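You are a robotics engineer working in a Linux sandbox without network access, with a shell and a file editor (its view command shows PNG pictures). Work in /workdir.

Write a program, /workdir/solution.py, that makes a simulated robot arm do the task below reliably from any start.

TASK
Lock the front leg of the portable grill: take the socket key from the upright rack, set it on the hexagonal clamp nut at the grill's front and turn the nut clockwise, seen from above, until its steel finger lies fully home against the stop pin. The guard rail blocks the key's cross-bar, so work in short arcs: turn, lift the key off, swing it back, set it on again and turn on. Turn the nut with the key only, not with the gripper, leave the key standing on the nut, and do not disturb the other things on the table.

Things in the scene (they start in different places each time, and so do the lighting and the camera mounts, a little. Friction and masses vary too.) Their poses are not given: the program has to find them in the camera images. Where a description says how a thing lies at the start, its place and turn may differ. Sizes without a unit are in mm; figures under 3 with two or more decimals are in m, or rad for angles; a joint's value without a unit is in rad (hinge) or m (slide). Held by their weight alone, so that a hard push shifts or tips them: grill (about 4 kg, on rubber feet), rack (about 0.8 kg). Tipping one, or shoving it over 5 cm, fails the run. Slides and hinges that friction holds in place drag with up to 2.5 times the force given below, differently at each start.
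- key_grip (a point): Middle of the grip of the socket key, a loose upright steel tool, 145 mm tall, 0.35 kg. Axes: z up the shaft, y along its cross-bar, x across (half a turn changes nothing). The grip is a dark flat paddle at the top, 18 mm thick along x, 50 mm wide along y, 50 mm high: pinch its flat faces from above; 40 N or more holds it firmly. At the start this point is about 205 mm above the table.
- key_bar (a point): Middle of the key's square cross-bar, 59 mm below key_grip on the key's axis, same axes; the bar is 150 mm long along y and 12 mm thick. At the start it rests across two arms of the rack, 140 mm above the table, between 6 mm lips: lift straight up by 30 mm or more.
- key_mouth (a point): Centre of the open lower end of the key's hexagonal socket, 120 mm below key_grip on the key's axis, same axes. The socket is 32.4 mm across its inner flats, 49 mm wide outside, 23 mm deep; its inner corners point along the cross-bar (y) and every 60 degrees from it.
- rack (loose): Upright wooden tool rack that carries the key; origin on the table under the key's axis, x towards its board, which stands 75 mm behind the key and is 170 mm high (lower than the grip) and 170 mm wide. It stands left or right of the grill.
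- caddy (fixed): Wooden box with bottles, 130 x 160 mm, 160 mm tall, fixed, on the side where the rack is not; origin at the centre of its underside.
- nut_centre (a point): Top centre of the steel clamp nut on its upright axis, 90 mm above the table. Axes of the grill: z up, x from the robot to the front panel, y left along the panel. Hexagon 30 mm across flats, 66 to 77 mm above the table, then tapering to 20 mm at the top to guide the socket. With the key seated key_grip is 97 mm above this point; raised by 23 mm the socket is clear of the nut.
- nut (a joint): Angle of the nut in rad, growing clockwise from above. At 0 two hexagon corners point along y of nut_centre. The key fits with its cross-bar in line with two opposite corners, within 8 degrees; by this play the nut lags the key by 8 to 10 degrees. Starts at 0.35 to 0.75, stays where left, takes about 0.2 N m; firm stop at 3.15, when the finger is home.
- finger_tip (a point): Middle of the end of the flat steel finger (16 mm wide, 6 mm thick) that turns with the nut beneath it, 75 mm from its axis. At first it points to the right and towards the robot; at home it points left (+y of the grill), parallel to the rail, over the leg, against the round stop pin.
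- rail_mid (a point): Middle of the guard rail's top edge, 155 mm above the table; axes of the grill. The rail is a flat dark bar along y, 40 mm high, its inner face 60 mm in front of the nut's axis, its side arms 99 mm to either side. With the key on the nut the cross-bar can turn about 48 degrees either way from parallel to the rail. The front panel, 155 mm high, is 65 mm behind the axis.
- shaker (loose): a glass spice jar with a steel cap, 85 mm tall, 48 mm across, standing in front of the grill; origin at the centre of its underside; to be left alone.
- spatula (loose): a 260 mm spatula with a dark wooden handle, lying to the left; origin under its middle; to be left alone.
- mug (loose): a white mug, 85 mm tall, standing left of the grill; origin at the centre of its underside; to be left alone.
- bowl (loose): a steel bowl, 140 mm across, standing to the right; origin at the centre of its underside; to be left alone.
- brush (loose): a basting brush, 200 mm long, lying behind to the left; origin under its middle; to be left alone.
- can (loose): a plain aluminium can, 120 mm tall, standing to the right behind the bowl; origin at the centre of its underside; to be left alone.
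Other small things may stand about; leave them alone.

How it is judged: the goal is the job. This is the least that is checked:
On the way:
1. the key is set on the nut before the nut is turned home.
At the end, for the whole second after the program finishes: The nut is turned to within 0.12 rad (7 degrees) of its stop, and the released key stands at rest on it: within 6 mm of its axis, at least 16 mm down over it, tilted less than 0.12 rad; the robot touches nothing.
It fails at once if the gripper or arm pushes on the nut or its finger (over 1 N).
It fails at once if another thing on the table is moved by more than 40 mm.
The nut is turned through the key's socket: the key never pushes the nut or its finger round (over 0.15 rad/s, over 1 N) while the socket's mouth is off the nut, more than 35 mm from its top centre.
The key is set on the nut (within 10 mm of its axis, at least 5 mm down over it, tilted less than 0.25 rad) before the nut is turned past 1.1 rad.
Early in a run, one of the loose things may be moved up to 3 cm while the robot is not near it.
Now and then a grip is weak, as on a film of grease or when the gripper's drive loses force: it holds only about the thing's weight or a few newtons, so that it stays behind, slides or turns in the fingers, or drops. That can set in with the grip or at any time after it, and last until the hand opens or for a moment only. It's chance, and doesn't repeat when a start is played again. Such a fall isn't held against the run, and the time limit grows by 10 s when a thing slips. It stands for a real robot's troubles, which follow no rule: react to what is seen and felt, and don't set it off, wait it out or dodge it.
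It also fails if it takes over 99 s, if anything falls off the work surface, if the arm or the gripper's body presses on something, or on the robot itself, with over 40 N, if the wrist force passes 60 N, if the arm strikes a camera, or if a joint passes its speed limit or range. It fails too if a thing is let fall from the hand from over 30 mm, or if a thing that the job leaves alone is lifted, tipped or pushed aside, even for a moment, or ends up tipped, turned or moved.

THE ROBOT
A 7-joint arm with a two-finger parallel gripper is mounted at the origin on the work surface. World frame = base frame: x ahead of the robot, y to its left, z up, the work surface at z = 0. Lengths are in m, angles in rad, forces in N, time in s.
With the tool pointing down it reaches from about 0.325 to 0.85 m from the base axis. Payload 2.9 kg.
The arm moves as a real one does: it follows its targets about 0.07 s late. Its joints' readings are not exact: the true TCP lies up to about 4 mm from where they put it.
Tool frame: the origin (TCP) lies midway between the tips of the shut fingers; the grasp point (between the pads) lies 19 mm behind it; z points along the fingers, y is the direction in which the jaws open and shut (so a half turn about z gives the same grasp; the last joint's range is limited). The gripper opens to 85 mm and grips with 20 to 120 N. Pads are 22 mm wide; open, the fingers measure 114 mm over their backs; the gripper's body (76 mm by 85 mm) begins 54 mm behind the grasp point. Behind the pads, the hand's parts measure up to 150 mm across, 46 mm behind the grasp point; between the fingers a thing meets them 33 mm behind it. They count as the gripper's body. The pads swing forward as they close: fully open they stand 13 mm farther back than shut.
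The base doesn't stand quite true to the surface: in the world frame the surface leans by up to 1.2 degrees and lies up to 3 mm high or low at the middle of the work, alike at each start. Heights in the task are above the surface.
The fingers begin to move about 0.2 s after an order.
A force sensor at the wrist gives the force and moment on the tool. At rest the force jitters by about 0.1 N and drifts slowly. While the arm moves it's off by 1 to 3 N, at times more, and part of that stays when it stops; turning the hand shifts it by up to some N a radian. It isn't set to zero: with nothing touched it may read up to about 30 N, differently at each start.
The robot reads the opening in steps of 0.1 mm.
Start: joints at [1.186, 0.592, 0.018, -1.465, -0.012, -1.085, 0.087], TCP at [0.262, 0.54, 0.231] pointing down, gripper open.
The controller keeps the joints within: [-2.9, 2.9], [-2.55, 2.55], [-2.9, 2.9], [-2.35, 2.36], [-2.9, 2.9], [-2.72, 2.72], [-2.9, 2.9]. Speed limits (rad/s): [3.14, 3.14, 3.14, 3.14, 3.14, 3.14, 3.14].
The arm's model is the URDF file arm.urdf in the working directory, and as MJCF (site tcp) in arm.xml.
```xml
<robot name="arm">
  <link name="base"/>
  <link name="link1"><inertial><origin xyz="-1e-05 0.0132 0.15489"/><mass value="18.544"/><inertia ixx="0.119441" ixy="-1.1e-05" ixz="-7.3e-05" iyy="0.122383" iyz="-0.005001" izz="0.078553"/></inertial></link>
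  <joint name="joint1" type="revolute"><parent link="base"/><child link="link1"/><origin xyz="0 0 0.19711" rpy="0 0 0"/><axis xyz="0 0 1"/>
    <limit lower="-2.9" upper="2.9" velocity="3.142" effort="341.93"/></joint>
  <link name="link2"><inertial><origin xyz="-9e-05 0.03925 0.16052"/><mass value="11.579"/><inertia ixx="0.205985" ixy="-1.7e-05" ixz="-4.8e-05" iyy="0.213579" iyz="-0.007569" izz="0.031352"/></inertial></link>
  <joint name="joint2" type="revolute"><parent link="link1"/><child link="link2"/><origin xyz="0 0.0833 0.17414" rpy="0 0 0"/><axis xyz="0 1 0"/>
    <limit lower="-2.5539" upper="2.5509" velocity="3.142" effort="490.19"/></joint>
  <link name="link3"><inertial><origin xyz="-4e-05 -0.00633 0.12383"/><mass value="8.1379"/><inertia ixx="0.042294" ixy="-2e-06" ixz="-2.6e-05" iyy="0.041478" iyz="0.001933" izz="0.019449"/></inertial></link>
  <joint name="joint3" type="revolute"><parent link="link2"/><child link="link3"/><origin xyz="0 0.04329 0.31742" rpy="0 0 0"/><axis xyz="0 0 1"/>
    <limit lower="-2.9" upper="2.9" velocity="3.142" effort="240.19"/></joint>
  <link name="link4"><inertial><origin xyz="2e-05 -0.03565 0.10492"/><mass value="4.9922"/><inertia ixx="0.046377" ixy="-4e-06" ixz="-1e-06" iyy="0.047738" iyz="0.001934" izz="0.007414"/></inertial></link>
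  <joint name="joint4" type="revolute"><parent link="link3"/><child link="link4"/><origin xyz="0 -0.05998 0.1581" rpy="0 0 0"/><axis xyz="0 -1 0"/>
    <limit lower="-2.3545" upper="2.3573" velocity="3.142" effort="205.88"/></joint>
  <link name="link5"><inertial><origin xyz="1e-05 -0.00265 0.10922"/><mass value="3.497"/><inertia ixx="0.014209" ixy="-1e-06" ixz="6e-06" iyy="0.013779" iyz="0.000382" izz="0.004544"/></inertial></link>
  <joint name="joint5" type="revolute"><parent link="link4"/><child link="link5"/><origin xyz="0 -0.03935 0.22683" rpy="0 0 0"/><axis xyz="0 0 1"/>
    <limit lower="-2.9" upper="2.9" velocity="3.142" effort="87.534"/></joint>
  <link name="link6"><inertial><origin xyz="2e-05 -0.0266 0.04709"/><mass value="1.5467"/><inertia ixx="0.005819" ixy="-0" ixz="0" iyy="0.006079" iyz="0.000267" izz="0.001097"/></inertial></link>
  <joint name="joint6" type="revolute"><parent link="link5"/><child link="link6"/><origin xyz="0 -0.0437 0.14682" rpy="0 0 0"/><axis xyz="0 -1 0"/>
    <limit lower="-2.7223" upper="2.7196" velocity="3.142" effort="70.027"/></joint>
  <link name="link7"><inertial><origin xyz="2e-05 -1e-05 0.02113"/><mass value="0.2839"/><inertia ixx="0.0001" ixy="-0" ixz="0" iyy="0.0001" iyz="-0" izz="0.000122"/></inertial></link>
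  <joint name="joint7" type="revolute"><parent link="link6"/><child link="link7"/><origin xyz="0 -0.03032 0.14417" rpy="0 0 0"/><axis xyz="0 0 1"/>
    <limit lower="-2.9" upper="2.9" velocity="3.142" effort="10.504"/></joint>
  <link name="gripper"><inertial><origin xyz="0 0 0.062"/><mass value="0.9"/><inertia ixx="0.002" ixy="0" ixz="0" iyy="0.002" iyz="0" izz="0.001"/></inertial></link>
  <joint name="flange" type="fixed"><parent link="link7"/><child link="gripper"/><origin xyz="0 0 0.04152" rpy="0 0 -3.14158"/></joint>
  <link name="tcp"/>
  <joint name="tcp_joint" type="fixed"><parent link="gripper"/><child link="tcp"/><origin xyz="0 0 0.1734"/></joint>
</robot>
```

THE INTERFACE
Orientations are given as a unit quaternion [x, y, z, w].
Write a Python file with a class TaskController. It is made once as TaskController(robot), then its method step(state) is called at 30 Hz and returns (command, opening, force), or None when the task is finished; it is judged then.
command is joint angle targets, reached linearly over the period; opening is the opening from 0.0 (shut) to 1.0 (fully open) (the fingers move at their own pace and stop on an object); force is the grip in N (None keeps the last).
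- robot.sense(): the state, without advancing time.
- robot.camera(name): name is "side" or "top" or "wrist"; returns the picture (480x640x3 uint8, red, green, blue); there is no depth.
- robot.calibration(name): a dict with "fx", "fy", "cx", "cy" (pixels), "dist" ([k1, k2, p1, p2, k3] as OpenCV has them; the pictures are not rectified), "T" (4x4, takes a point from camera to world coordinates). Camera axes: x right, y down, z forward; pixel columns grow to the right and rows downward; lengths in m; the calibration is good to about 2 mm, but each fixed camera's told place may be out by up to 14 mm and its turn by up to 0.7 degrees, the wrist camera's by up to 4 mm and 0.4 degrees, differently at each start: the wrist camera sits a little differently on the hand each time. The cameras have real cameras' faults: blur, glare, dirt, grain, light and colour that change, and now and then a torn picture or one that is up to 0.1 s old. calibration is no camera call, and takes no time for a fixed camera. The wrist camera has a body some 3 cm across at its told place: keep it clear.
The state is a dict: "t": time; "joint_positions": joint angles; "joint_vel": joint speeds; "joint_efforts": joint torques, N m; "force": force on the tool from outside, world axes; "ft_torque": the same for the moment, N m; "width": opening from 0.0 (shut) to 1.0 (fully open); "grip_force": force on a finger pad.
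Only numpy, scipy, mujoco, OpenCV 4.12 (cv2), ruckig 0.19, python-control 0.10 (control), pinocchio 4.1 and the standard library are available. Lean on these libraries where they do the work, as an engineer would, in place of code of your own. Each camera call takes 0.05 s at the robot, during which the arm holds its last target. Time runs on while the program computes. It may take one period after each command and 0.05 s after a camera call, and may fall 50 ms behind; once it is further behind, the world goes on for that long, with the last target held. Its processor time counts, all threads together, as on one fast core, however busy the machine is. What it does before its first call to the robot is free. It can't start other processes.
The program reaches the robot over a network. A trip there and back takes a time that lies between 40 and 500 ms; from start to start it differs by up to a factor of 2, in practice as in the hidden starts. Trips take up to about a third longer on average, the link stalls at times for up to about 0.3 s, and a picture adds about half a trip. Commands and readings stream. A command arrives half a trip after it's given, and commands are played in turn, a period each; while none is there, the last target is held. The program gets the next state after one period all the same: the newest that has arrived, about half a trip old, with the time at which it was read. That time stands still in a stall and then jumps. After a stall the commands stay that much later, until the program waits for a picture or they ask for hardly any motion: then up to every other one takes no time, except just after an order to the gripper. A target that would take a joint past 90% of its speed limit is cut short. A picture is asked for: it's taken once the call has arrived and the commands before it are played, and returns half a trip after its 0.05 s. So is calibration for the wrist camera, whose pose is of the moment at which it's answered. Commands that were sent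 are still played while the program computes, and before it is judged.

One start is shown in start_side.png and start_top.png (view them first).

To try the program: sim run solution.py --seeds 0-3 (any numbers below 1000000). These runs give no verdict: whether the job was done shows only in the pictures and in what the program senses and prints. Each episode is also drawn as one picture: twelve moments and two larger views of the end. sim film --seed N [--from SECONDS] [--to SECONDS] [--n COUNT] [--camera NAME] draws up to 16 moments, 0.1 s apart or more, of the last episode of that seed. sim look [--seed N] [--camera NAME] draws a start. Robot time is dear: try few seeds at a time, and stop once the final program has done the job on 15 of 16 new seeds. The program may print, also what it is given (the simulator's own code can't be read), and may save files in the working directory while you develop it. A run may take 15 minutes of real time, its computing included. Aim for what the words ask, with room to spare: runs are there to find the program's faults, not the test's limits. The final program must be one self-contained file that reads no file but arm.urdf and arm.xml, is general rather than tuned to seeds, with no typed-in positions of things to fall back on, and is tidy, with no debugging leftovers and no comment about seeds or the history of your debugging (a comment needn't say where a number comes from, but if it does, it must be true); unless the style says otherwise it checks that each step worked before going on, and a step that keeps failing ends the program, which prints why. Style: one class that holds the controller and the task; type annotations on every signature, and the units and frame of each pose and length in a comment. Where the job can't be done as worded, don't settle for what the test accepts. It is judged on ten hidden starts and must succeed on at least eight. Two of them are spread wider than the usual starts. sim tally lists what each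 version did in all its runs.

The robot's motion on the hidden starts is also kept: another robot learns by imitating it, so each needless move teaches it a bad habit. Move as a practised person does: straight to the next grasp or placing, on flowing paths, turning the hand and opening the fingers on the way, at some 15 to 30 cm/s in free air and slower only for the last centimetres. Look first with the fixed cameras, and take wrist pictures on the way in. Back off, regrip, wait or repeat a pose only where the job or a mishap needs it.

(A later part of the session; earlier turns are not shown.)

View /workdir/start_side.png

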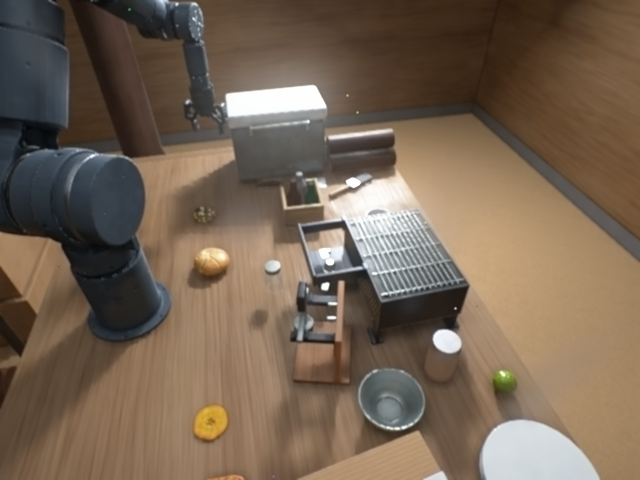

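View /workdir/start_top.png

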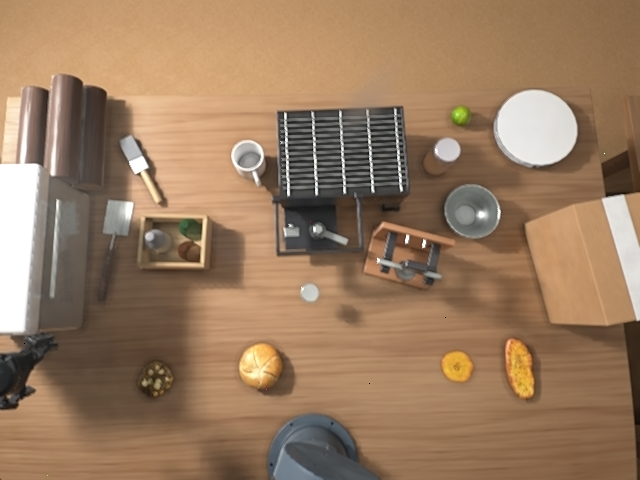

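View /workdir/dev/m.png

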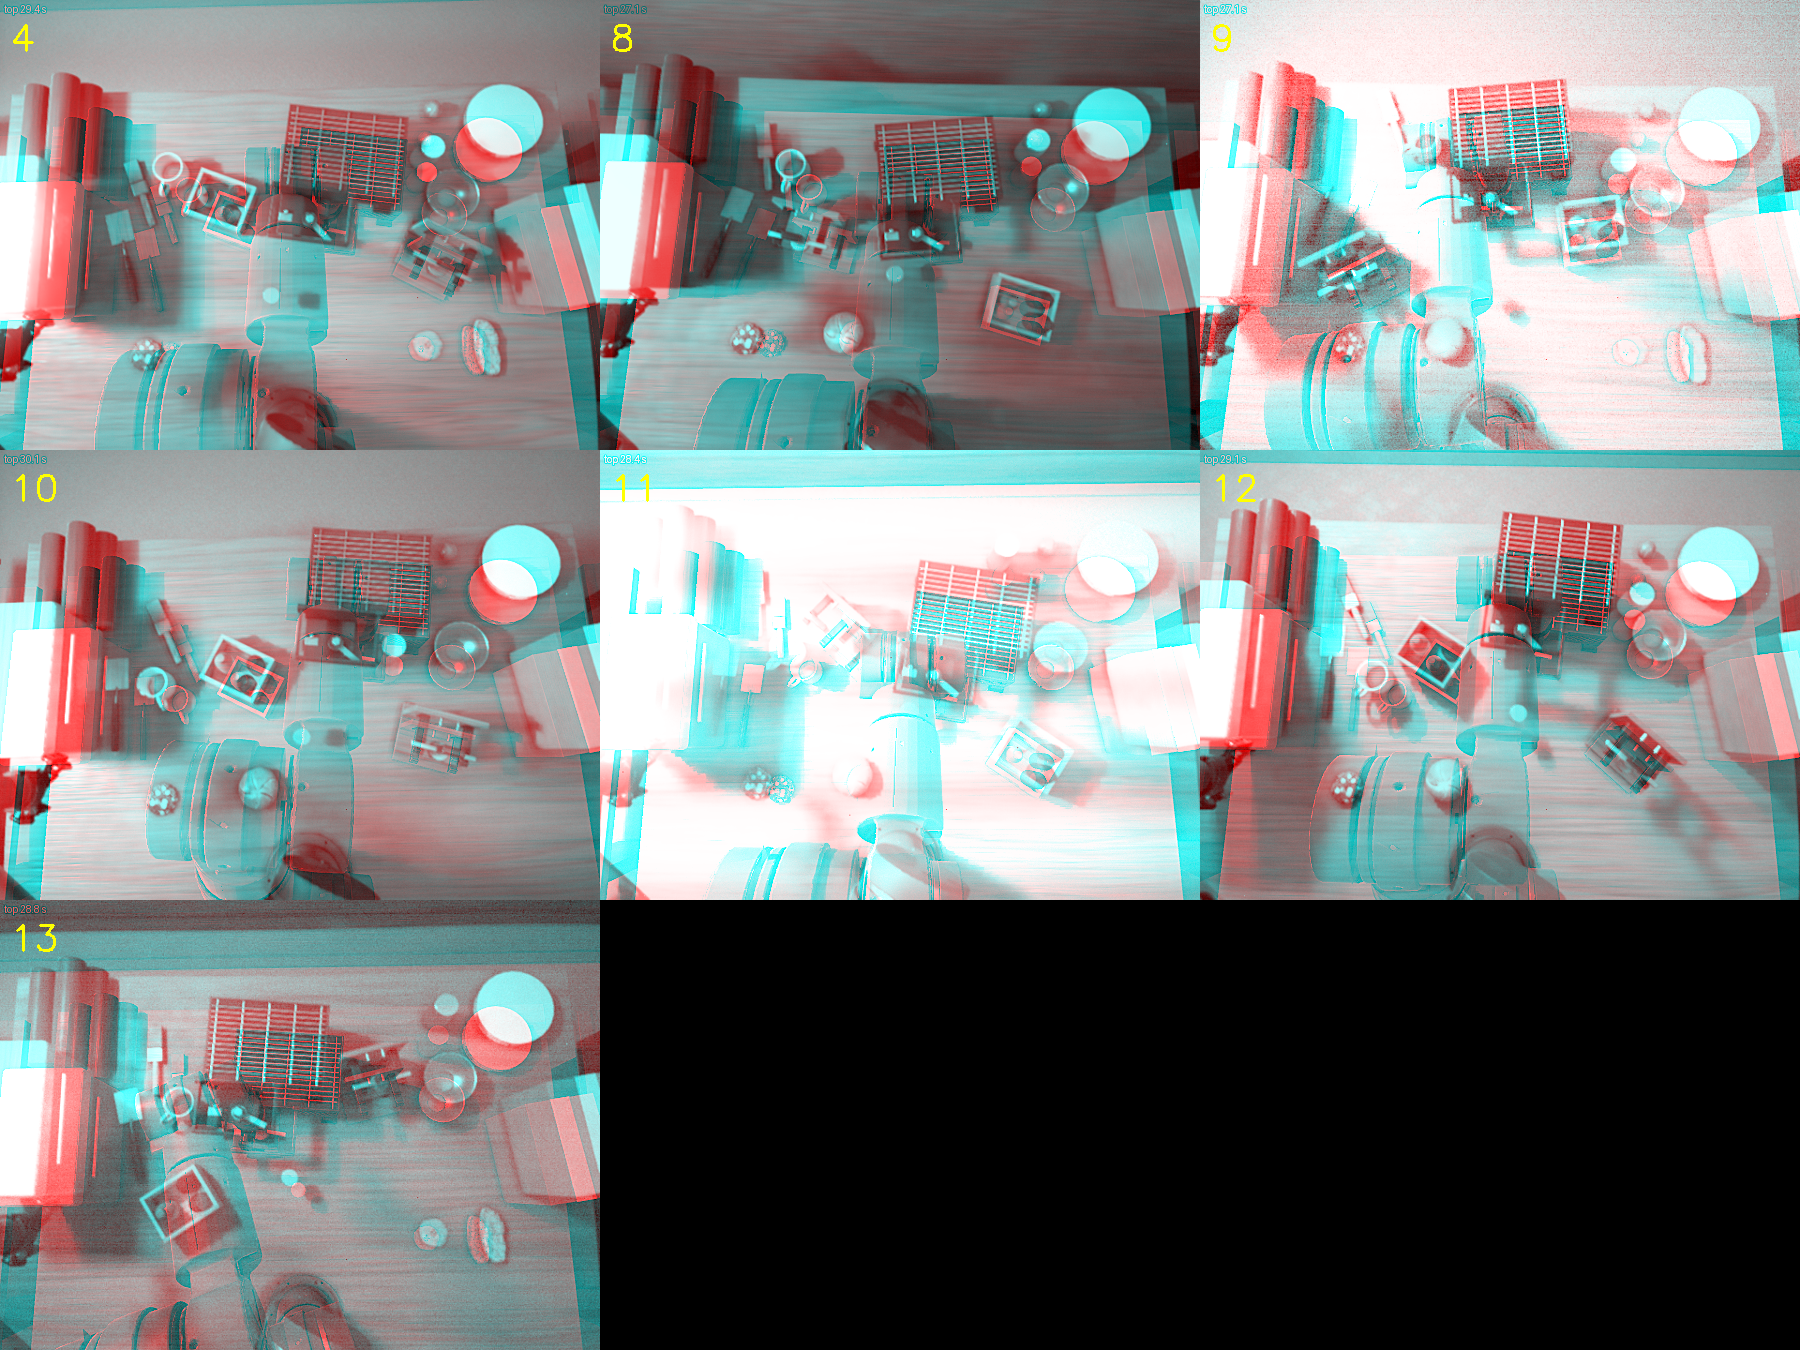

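```bash
cd /workdir; for s in 4 8 9 10 11 12 13; do sim film --seed $s --camera top --n 4; done; ls -t pics | head -8; python -c "
import cv2,glob,os
f=sorted(glob.glob('pics/part*'),key=os.path.getmtime)[-1];print(f,cv2.imread(f).shape)"
```

```text
picture: /workdir/pics/part_6_4.png
picture: /workdir/pics/part_7_8.png
picture: /workdir/pics/part_8_9.png
picture: /workdir/pics/part_9_10.png
picture: /workdir/pics/part_10_11.png
picture: /workdir/pics/part_11_12.png
picture: /workdir/pics/part_12_13.png
part_12_13.png
part_11_12.png
part_10_11.png
part_9_10.png
part_8_9.png
part_7_8.png
part_6_4.png
part_5_31.png
pics/part_12_13.png (900, 1200, 3)
```

```bash
cd /workdir; python - <<'E'
import cv2,numpy as np
out=[]
for i,s in enumerate([4,8,9,10,11,12,13]):
    im=cv2.cvtColor(cv2.imread(f'pics/part_{6+i}_{s}.png'),cv2.COLOR_BGR2GRAY)
    a=im[:450,:600]; b=im[450:,600:]
    im=np.dstack([a,a,b]).copy(); cv2.putText(im,str(s),(10,50),0,1.2,(0,255,255),2); out.append(im)
out.append(out[0]*0);out.append(out[0]*0)
cv2.imwrite('dev/m.png',np.vstack([np.hstack(out[i:i+3]) for i in (0,3,6)]))
E
```

View /workdir/dev/m.png

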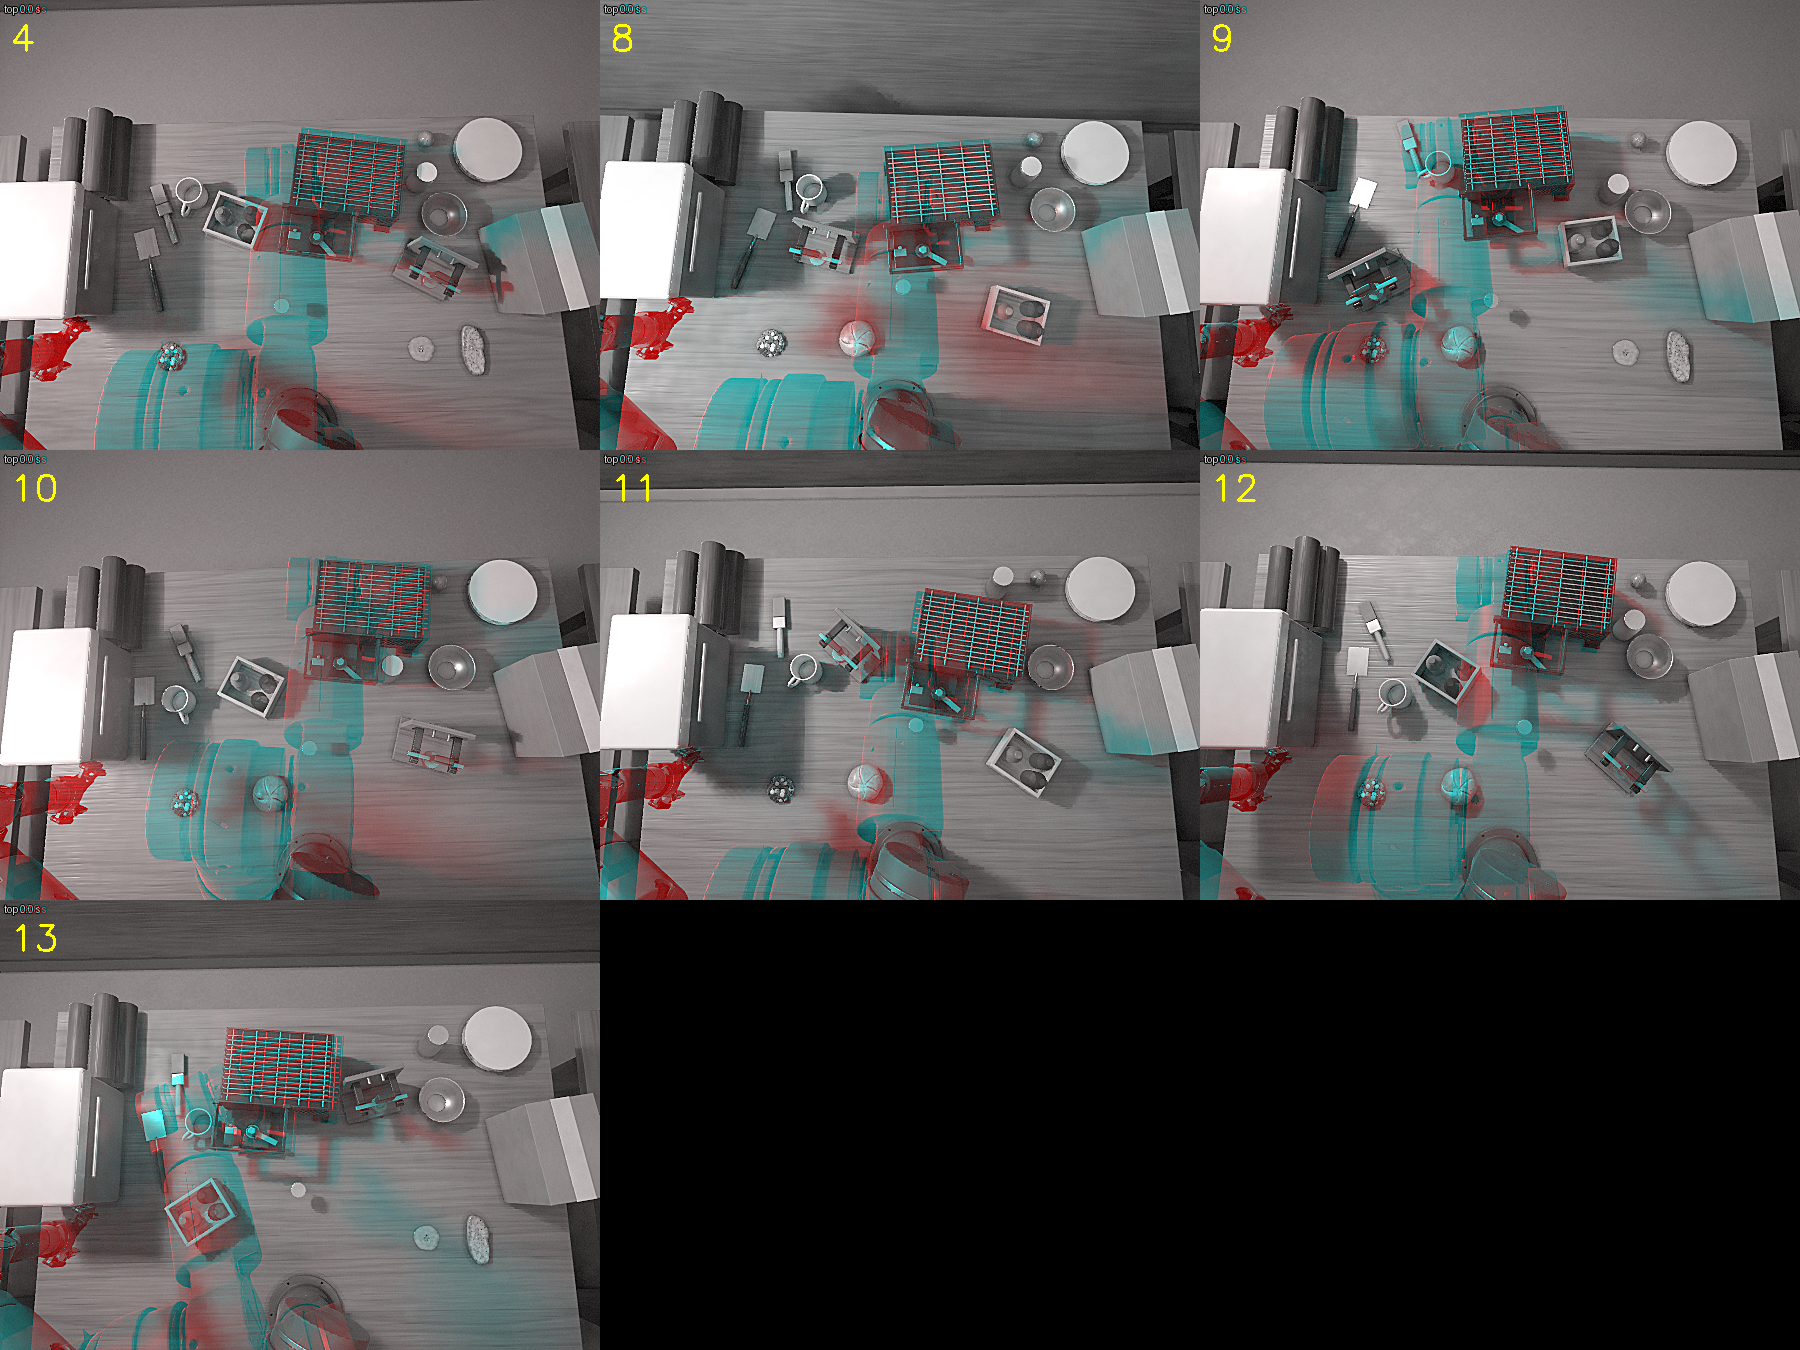

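```bash
cd /workdir; sim film --seed 13 --camera top --from 0 --to 6 --n 4; sim film --seed 10 --camera top --from 0 --to 6 --n 4; python - <<'E'
import cv2,numpy as np
rows=[]
for f,(x,y) in (('pics/part_13_13.png',(150,160)),('pics/part_14_10.png',(330,160))):
    im=cv2.imread(f); t=[im[r:r+450,c:c+600][y:y+110,x:x+110] for r in (0,450) for c in (0,600)]
    t=[cv2.resize(a,None,fx=4,fy=4,interpolation=cv2.INTER_CUBIC) for a in t]
    for a in t:
        for k in range(0,440,55): a[k,::4]=(0,255,0); a[::4,k]=(0,255,0)
    rows.append(np.hstack(t))
cv2.imwrite('dev/m.png',np.vstack(rows))
E
```

View /workdir/dev/m.png

```text
picture: /workdir/pics/part_13_13.png
picture: /workdir/pics/part_14_10.png
```

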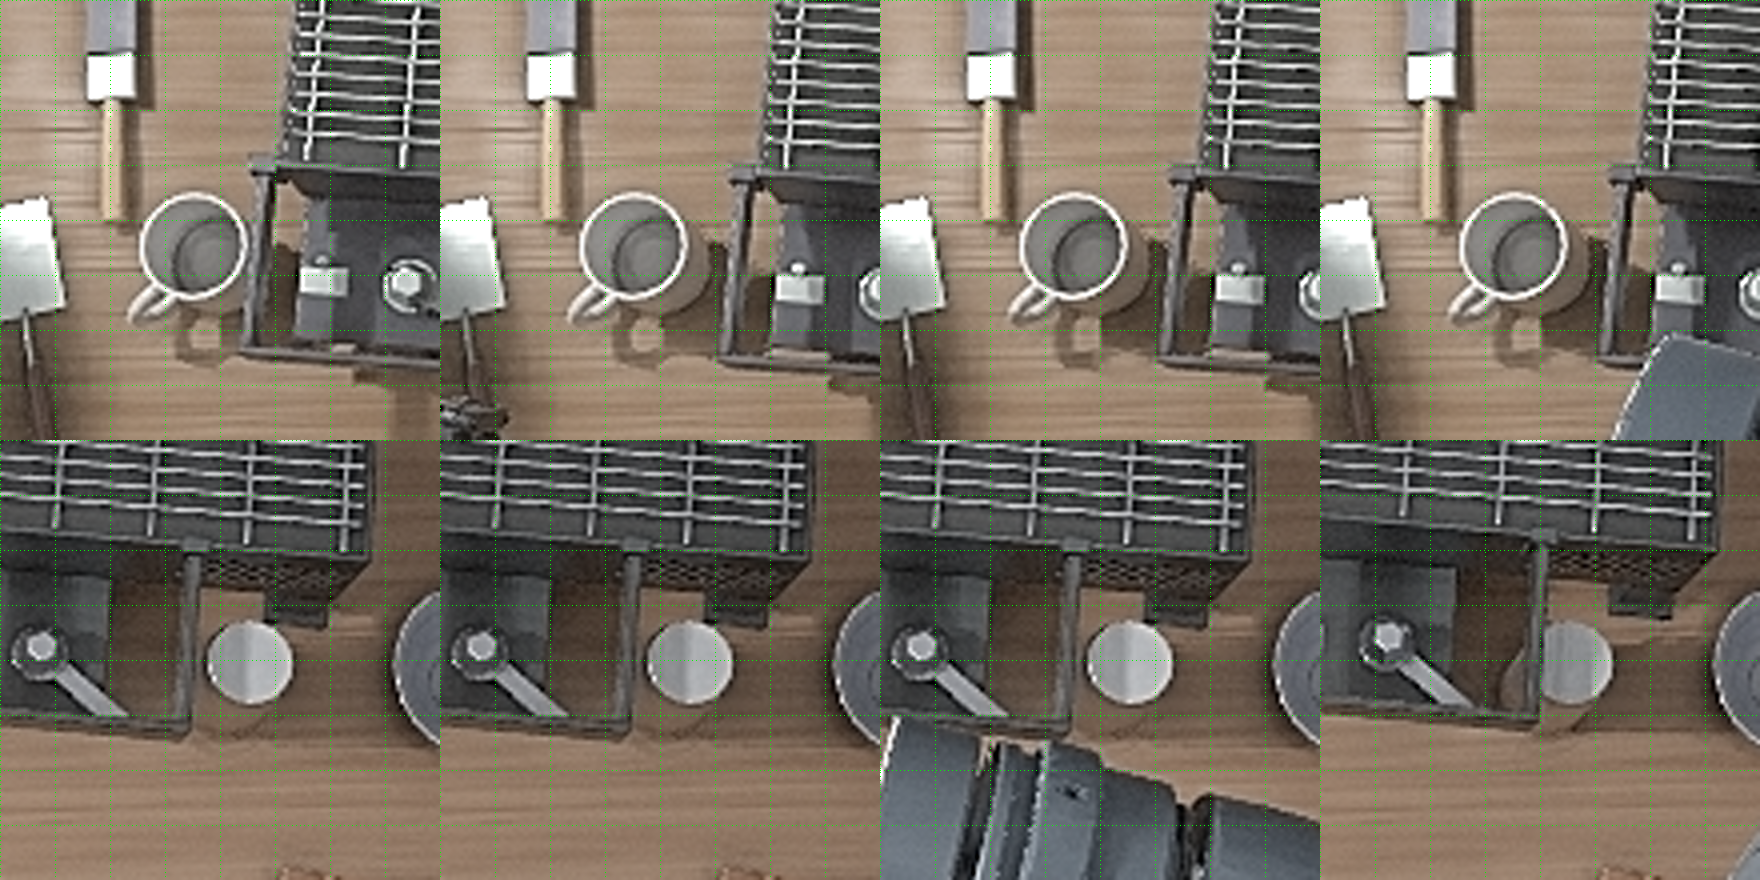

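```bash
cd /workdir; sim film --seed 10 --camera top --from 4 --to 12 --n 16; python - <<'E'
import cv2,numpy as np
im=cv2.imread('pics/part_15_10.png'); print(im.shape)
H,W=im.shape[0]//4,im.shape[1]//4; k=W/600
t=[cv2.resize(im[r*H:(r+1)*H,c*W:(c+1)*W][int(170*k):int(260*k),int(345*k):int(435*k)],(360,360),interpolation=cv2.INTER_CUBIC) for r in range(4) for c in range(4)]
for a in t:
    for j in range(0,360,45): a[j,::4]=(0,255,0); a[::4,j]=(0,255,0)
cv2.imwrite('dev/m.png',np.vstack([np.hstack(t[i:i+4]) for i in range(0,16,4)]))
E
```

View /workdir/dev/m.png

```text
picture: /workdir/pics/part_15_10.png
(900, 1200, 3)
```

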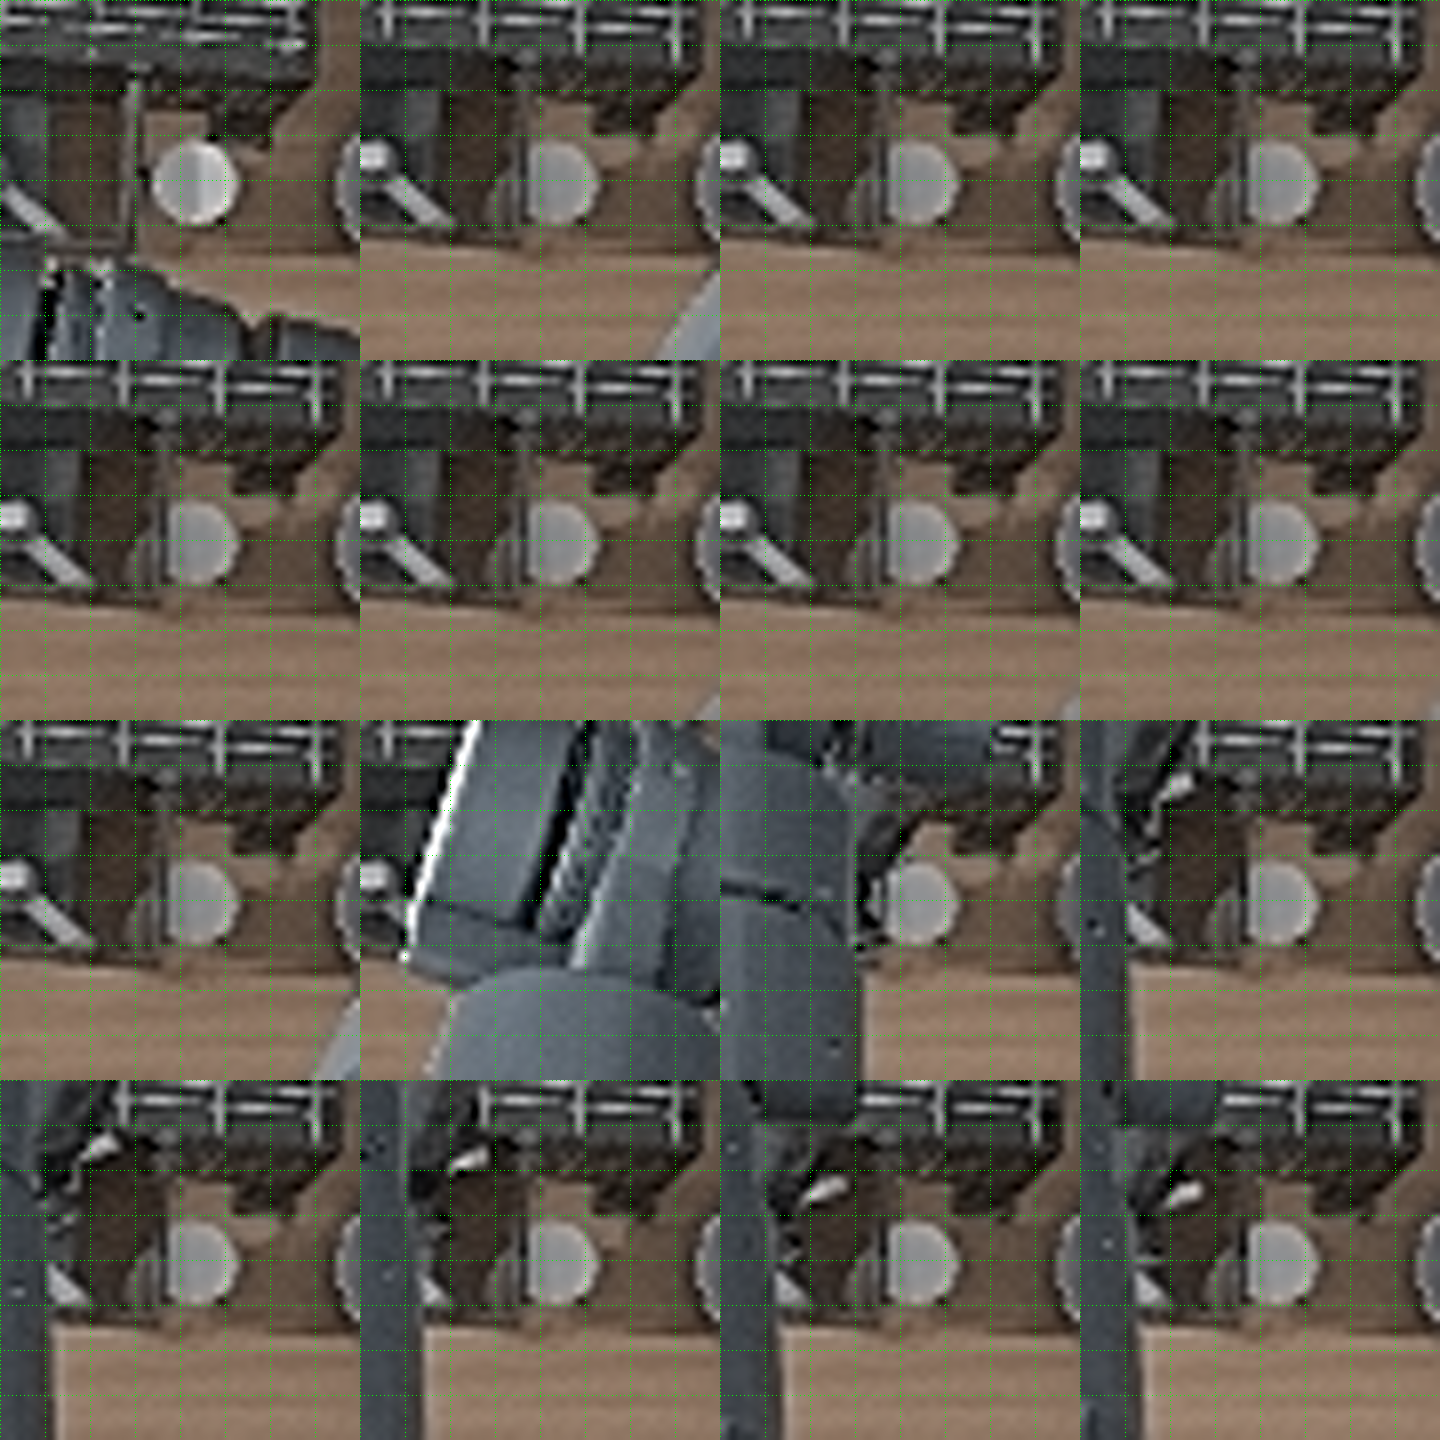

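```bash
cd /workdir; for s in 4 8 9 10 11 12 13; do sim film --seed $s --camera side --n 4; done; python - <<'E'
import cv2,numpy as np
S=[4,8,9,10,11,12,13]
for name,i0,(x0,x1,y0,y1) in (('m',6,(120,500,90,370)),('m2',16,(130,510,120,450))):
    out=[]
    for i,s in enumerate(S):
        im=cv2.cvtColor(cv2.imread(f'pics/part_{i0+i}_{s}.png'),cv2.COLOR_BGR2GRAY)
        a=im[:450,:600]; b=im[450:,600:]
        def hp(a):
            a=np.log(a.astype(np.float32)+10); return np.clip(128+200*(cv2.GaussianBlur(a,(0,0),.7)-cv2.GaussianBlur(a,(0,0),4)),0,255).astype(np.uint8)
        a,b=hp(a),hp(b)
        im=cv2.resize(np.dstack([a,a,b])[y0:y1,x0:x1],None,fx=1.7,fy=1.7); cv2.putText(im,str(s),(10,50),0,1.2,(0,255,255),2); out.append(im)
    out.append(out[0]*0);out.append(out[0]*0)
    cv2.imwrite(f'dev/{name}.png',np.vstack([np.hstack(out[i:i+3]) for i in (0,3,6)]))
E
```

View /workdir/dev/m2.png

```text
picture: /workdir/pics/part_16_4.png
picture: /workdir/pics/part_17_8.png
picture: /workdir/pics/part_18_9.png
picture: /workdir/pics/part_19_10.png
picture: /workdir/pics/part_20_11.png
picture: /workdir/pics/part_21_12.png
picture: /workdir/pics/part_22_13.png
```

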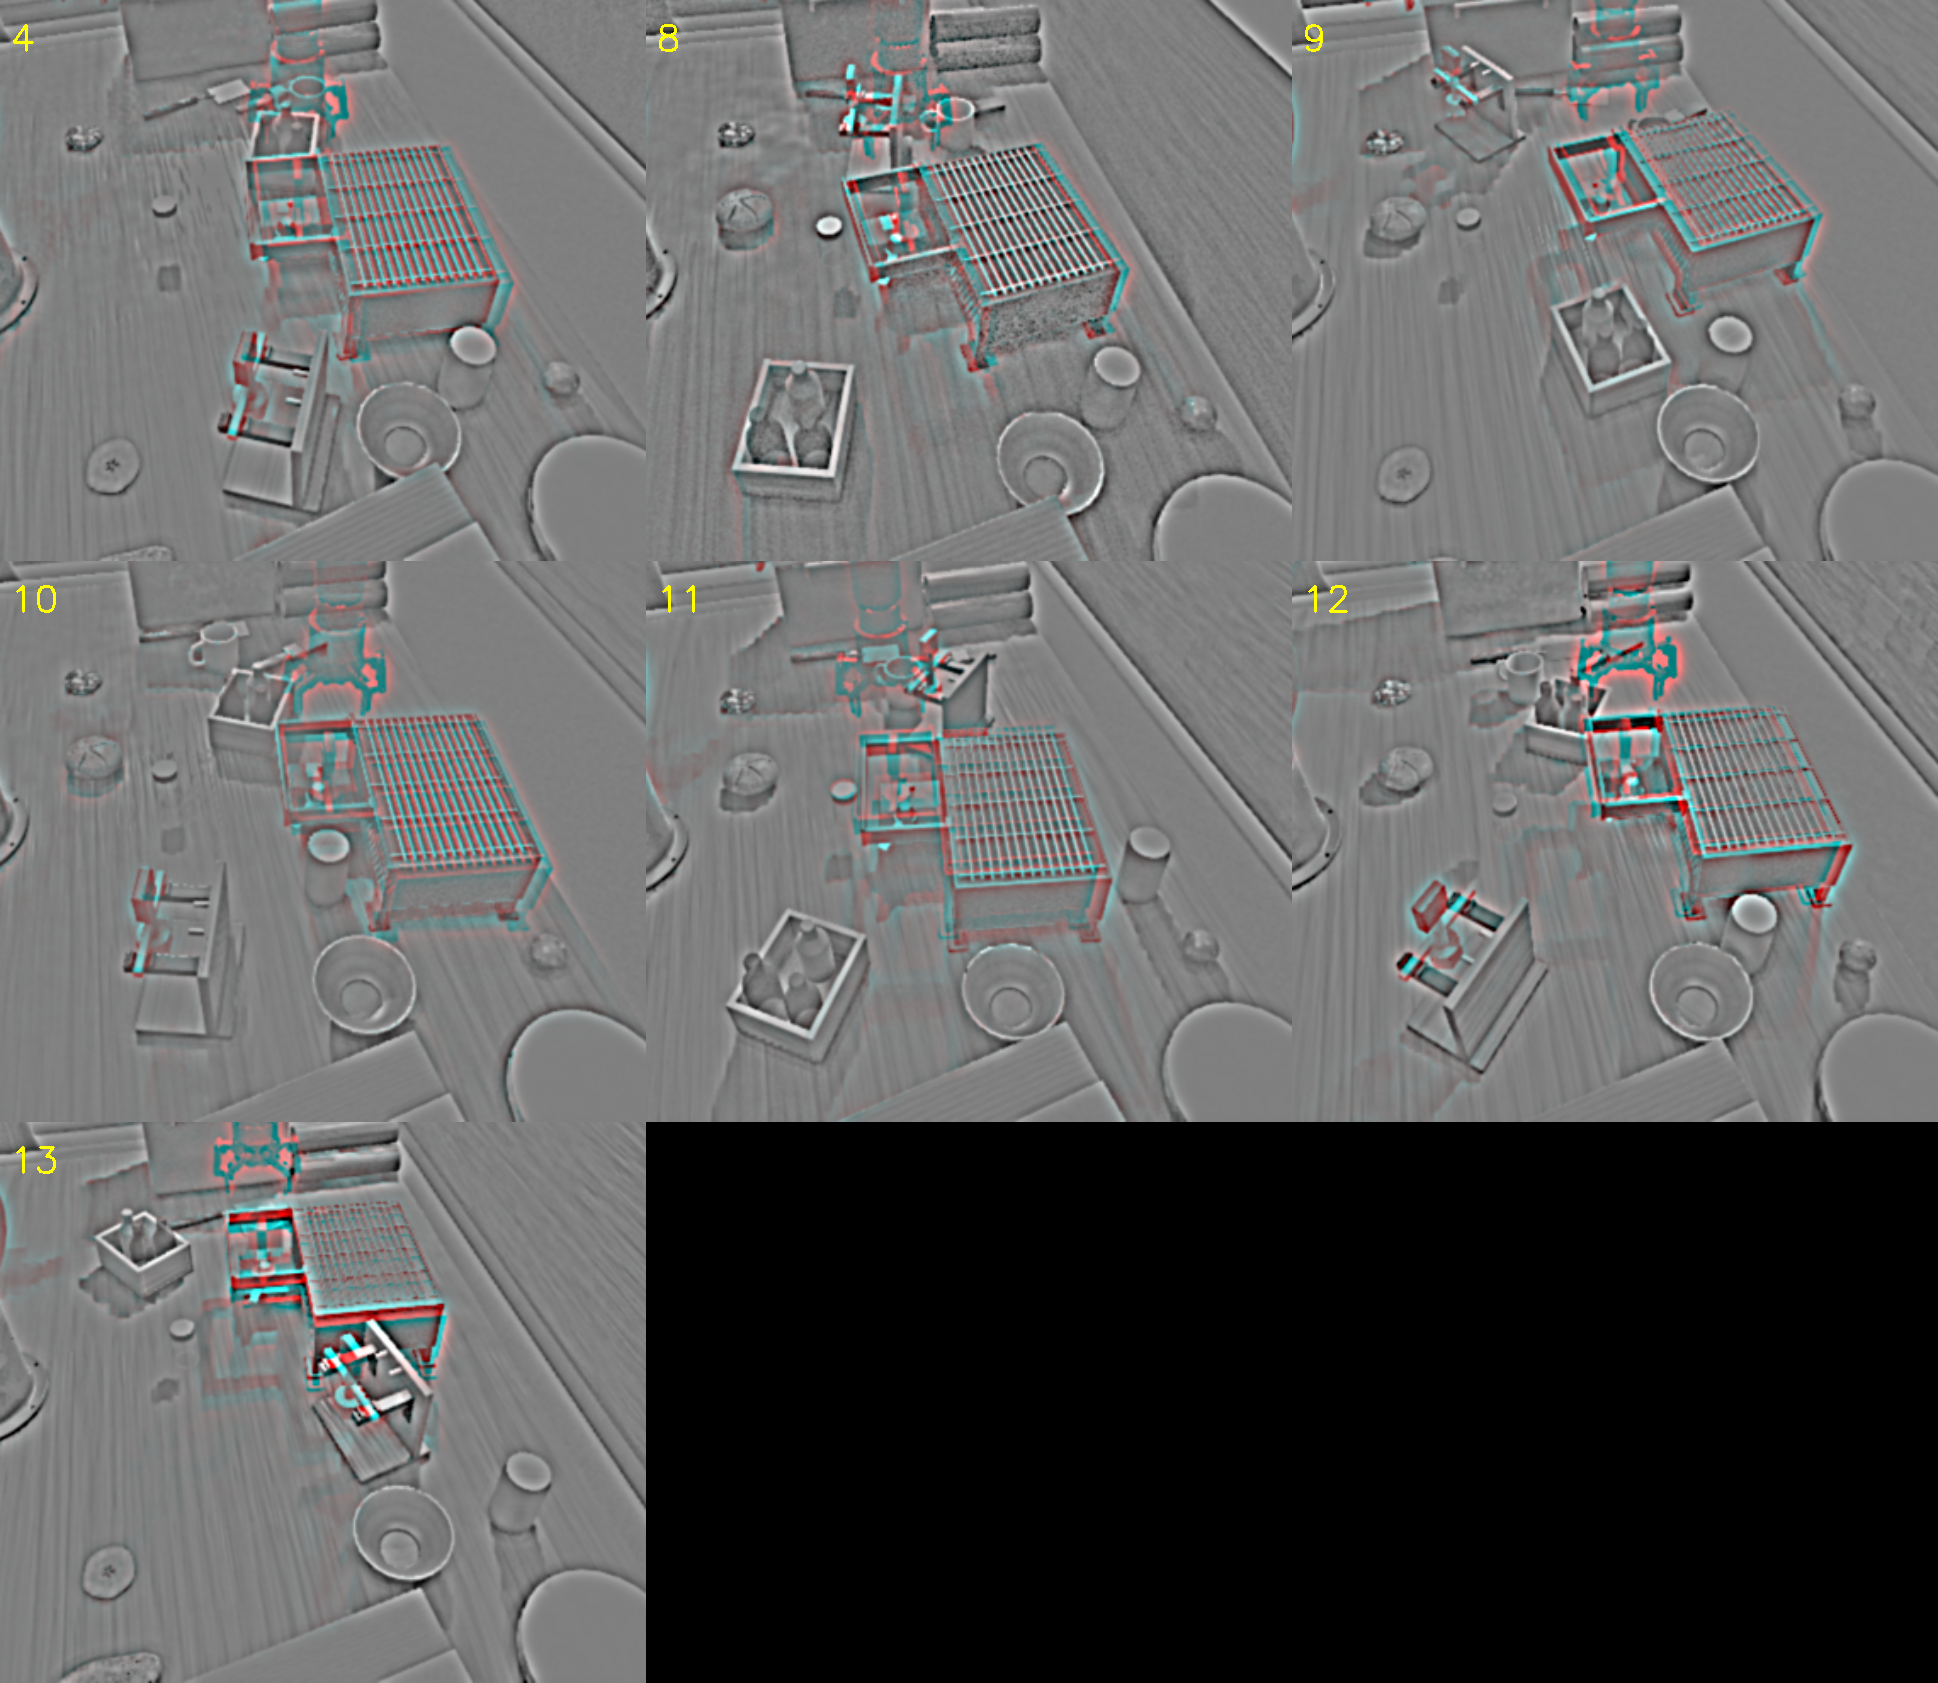

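```bash
cd /workdir; sim film --seed 9 --camera top --from 0 --to 7.5 --n 4;  python - <<'E'
import cv2,numpy as np
rows=[]
for f,(x,y) in (('pics/part_23_9.png',(185,105)),('pics/part_8_9.png',(185,105))):
    im=cv2.imread(f); t=[im[r:r+450,c:c+600][y:y+110,x:x+110] for r in (0,450) for c in (0,600)]
    t=[cv2.resize(a,None,fx=4,fy=4,interpolation=cv2.INTER_CUBIC) for a in t]
    for a in t:
        for k in range(0,440,55): a[k,::4]=(0,255,0); a[::4,k]=(0,255,0)
    rows.append(np.hstack(t))
cv2.imwrite('dev/m3.png',np.vstack(rows))
E
```

View /workdir/dev/m3.png

View /workdir/dev/m.png

```text
picture: /workdir/pics/part_23_9.png
```

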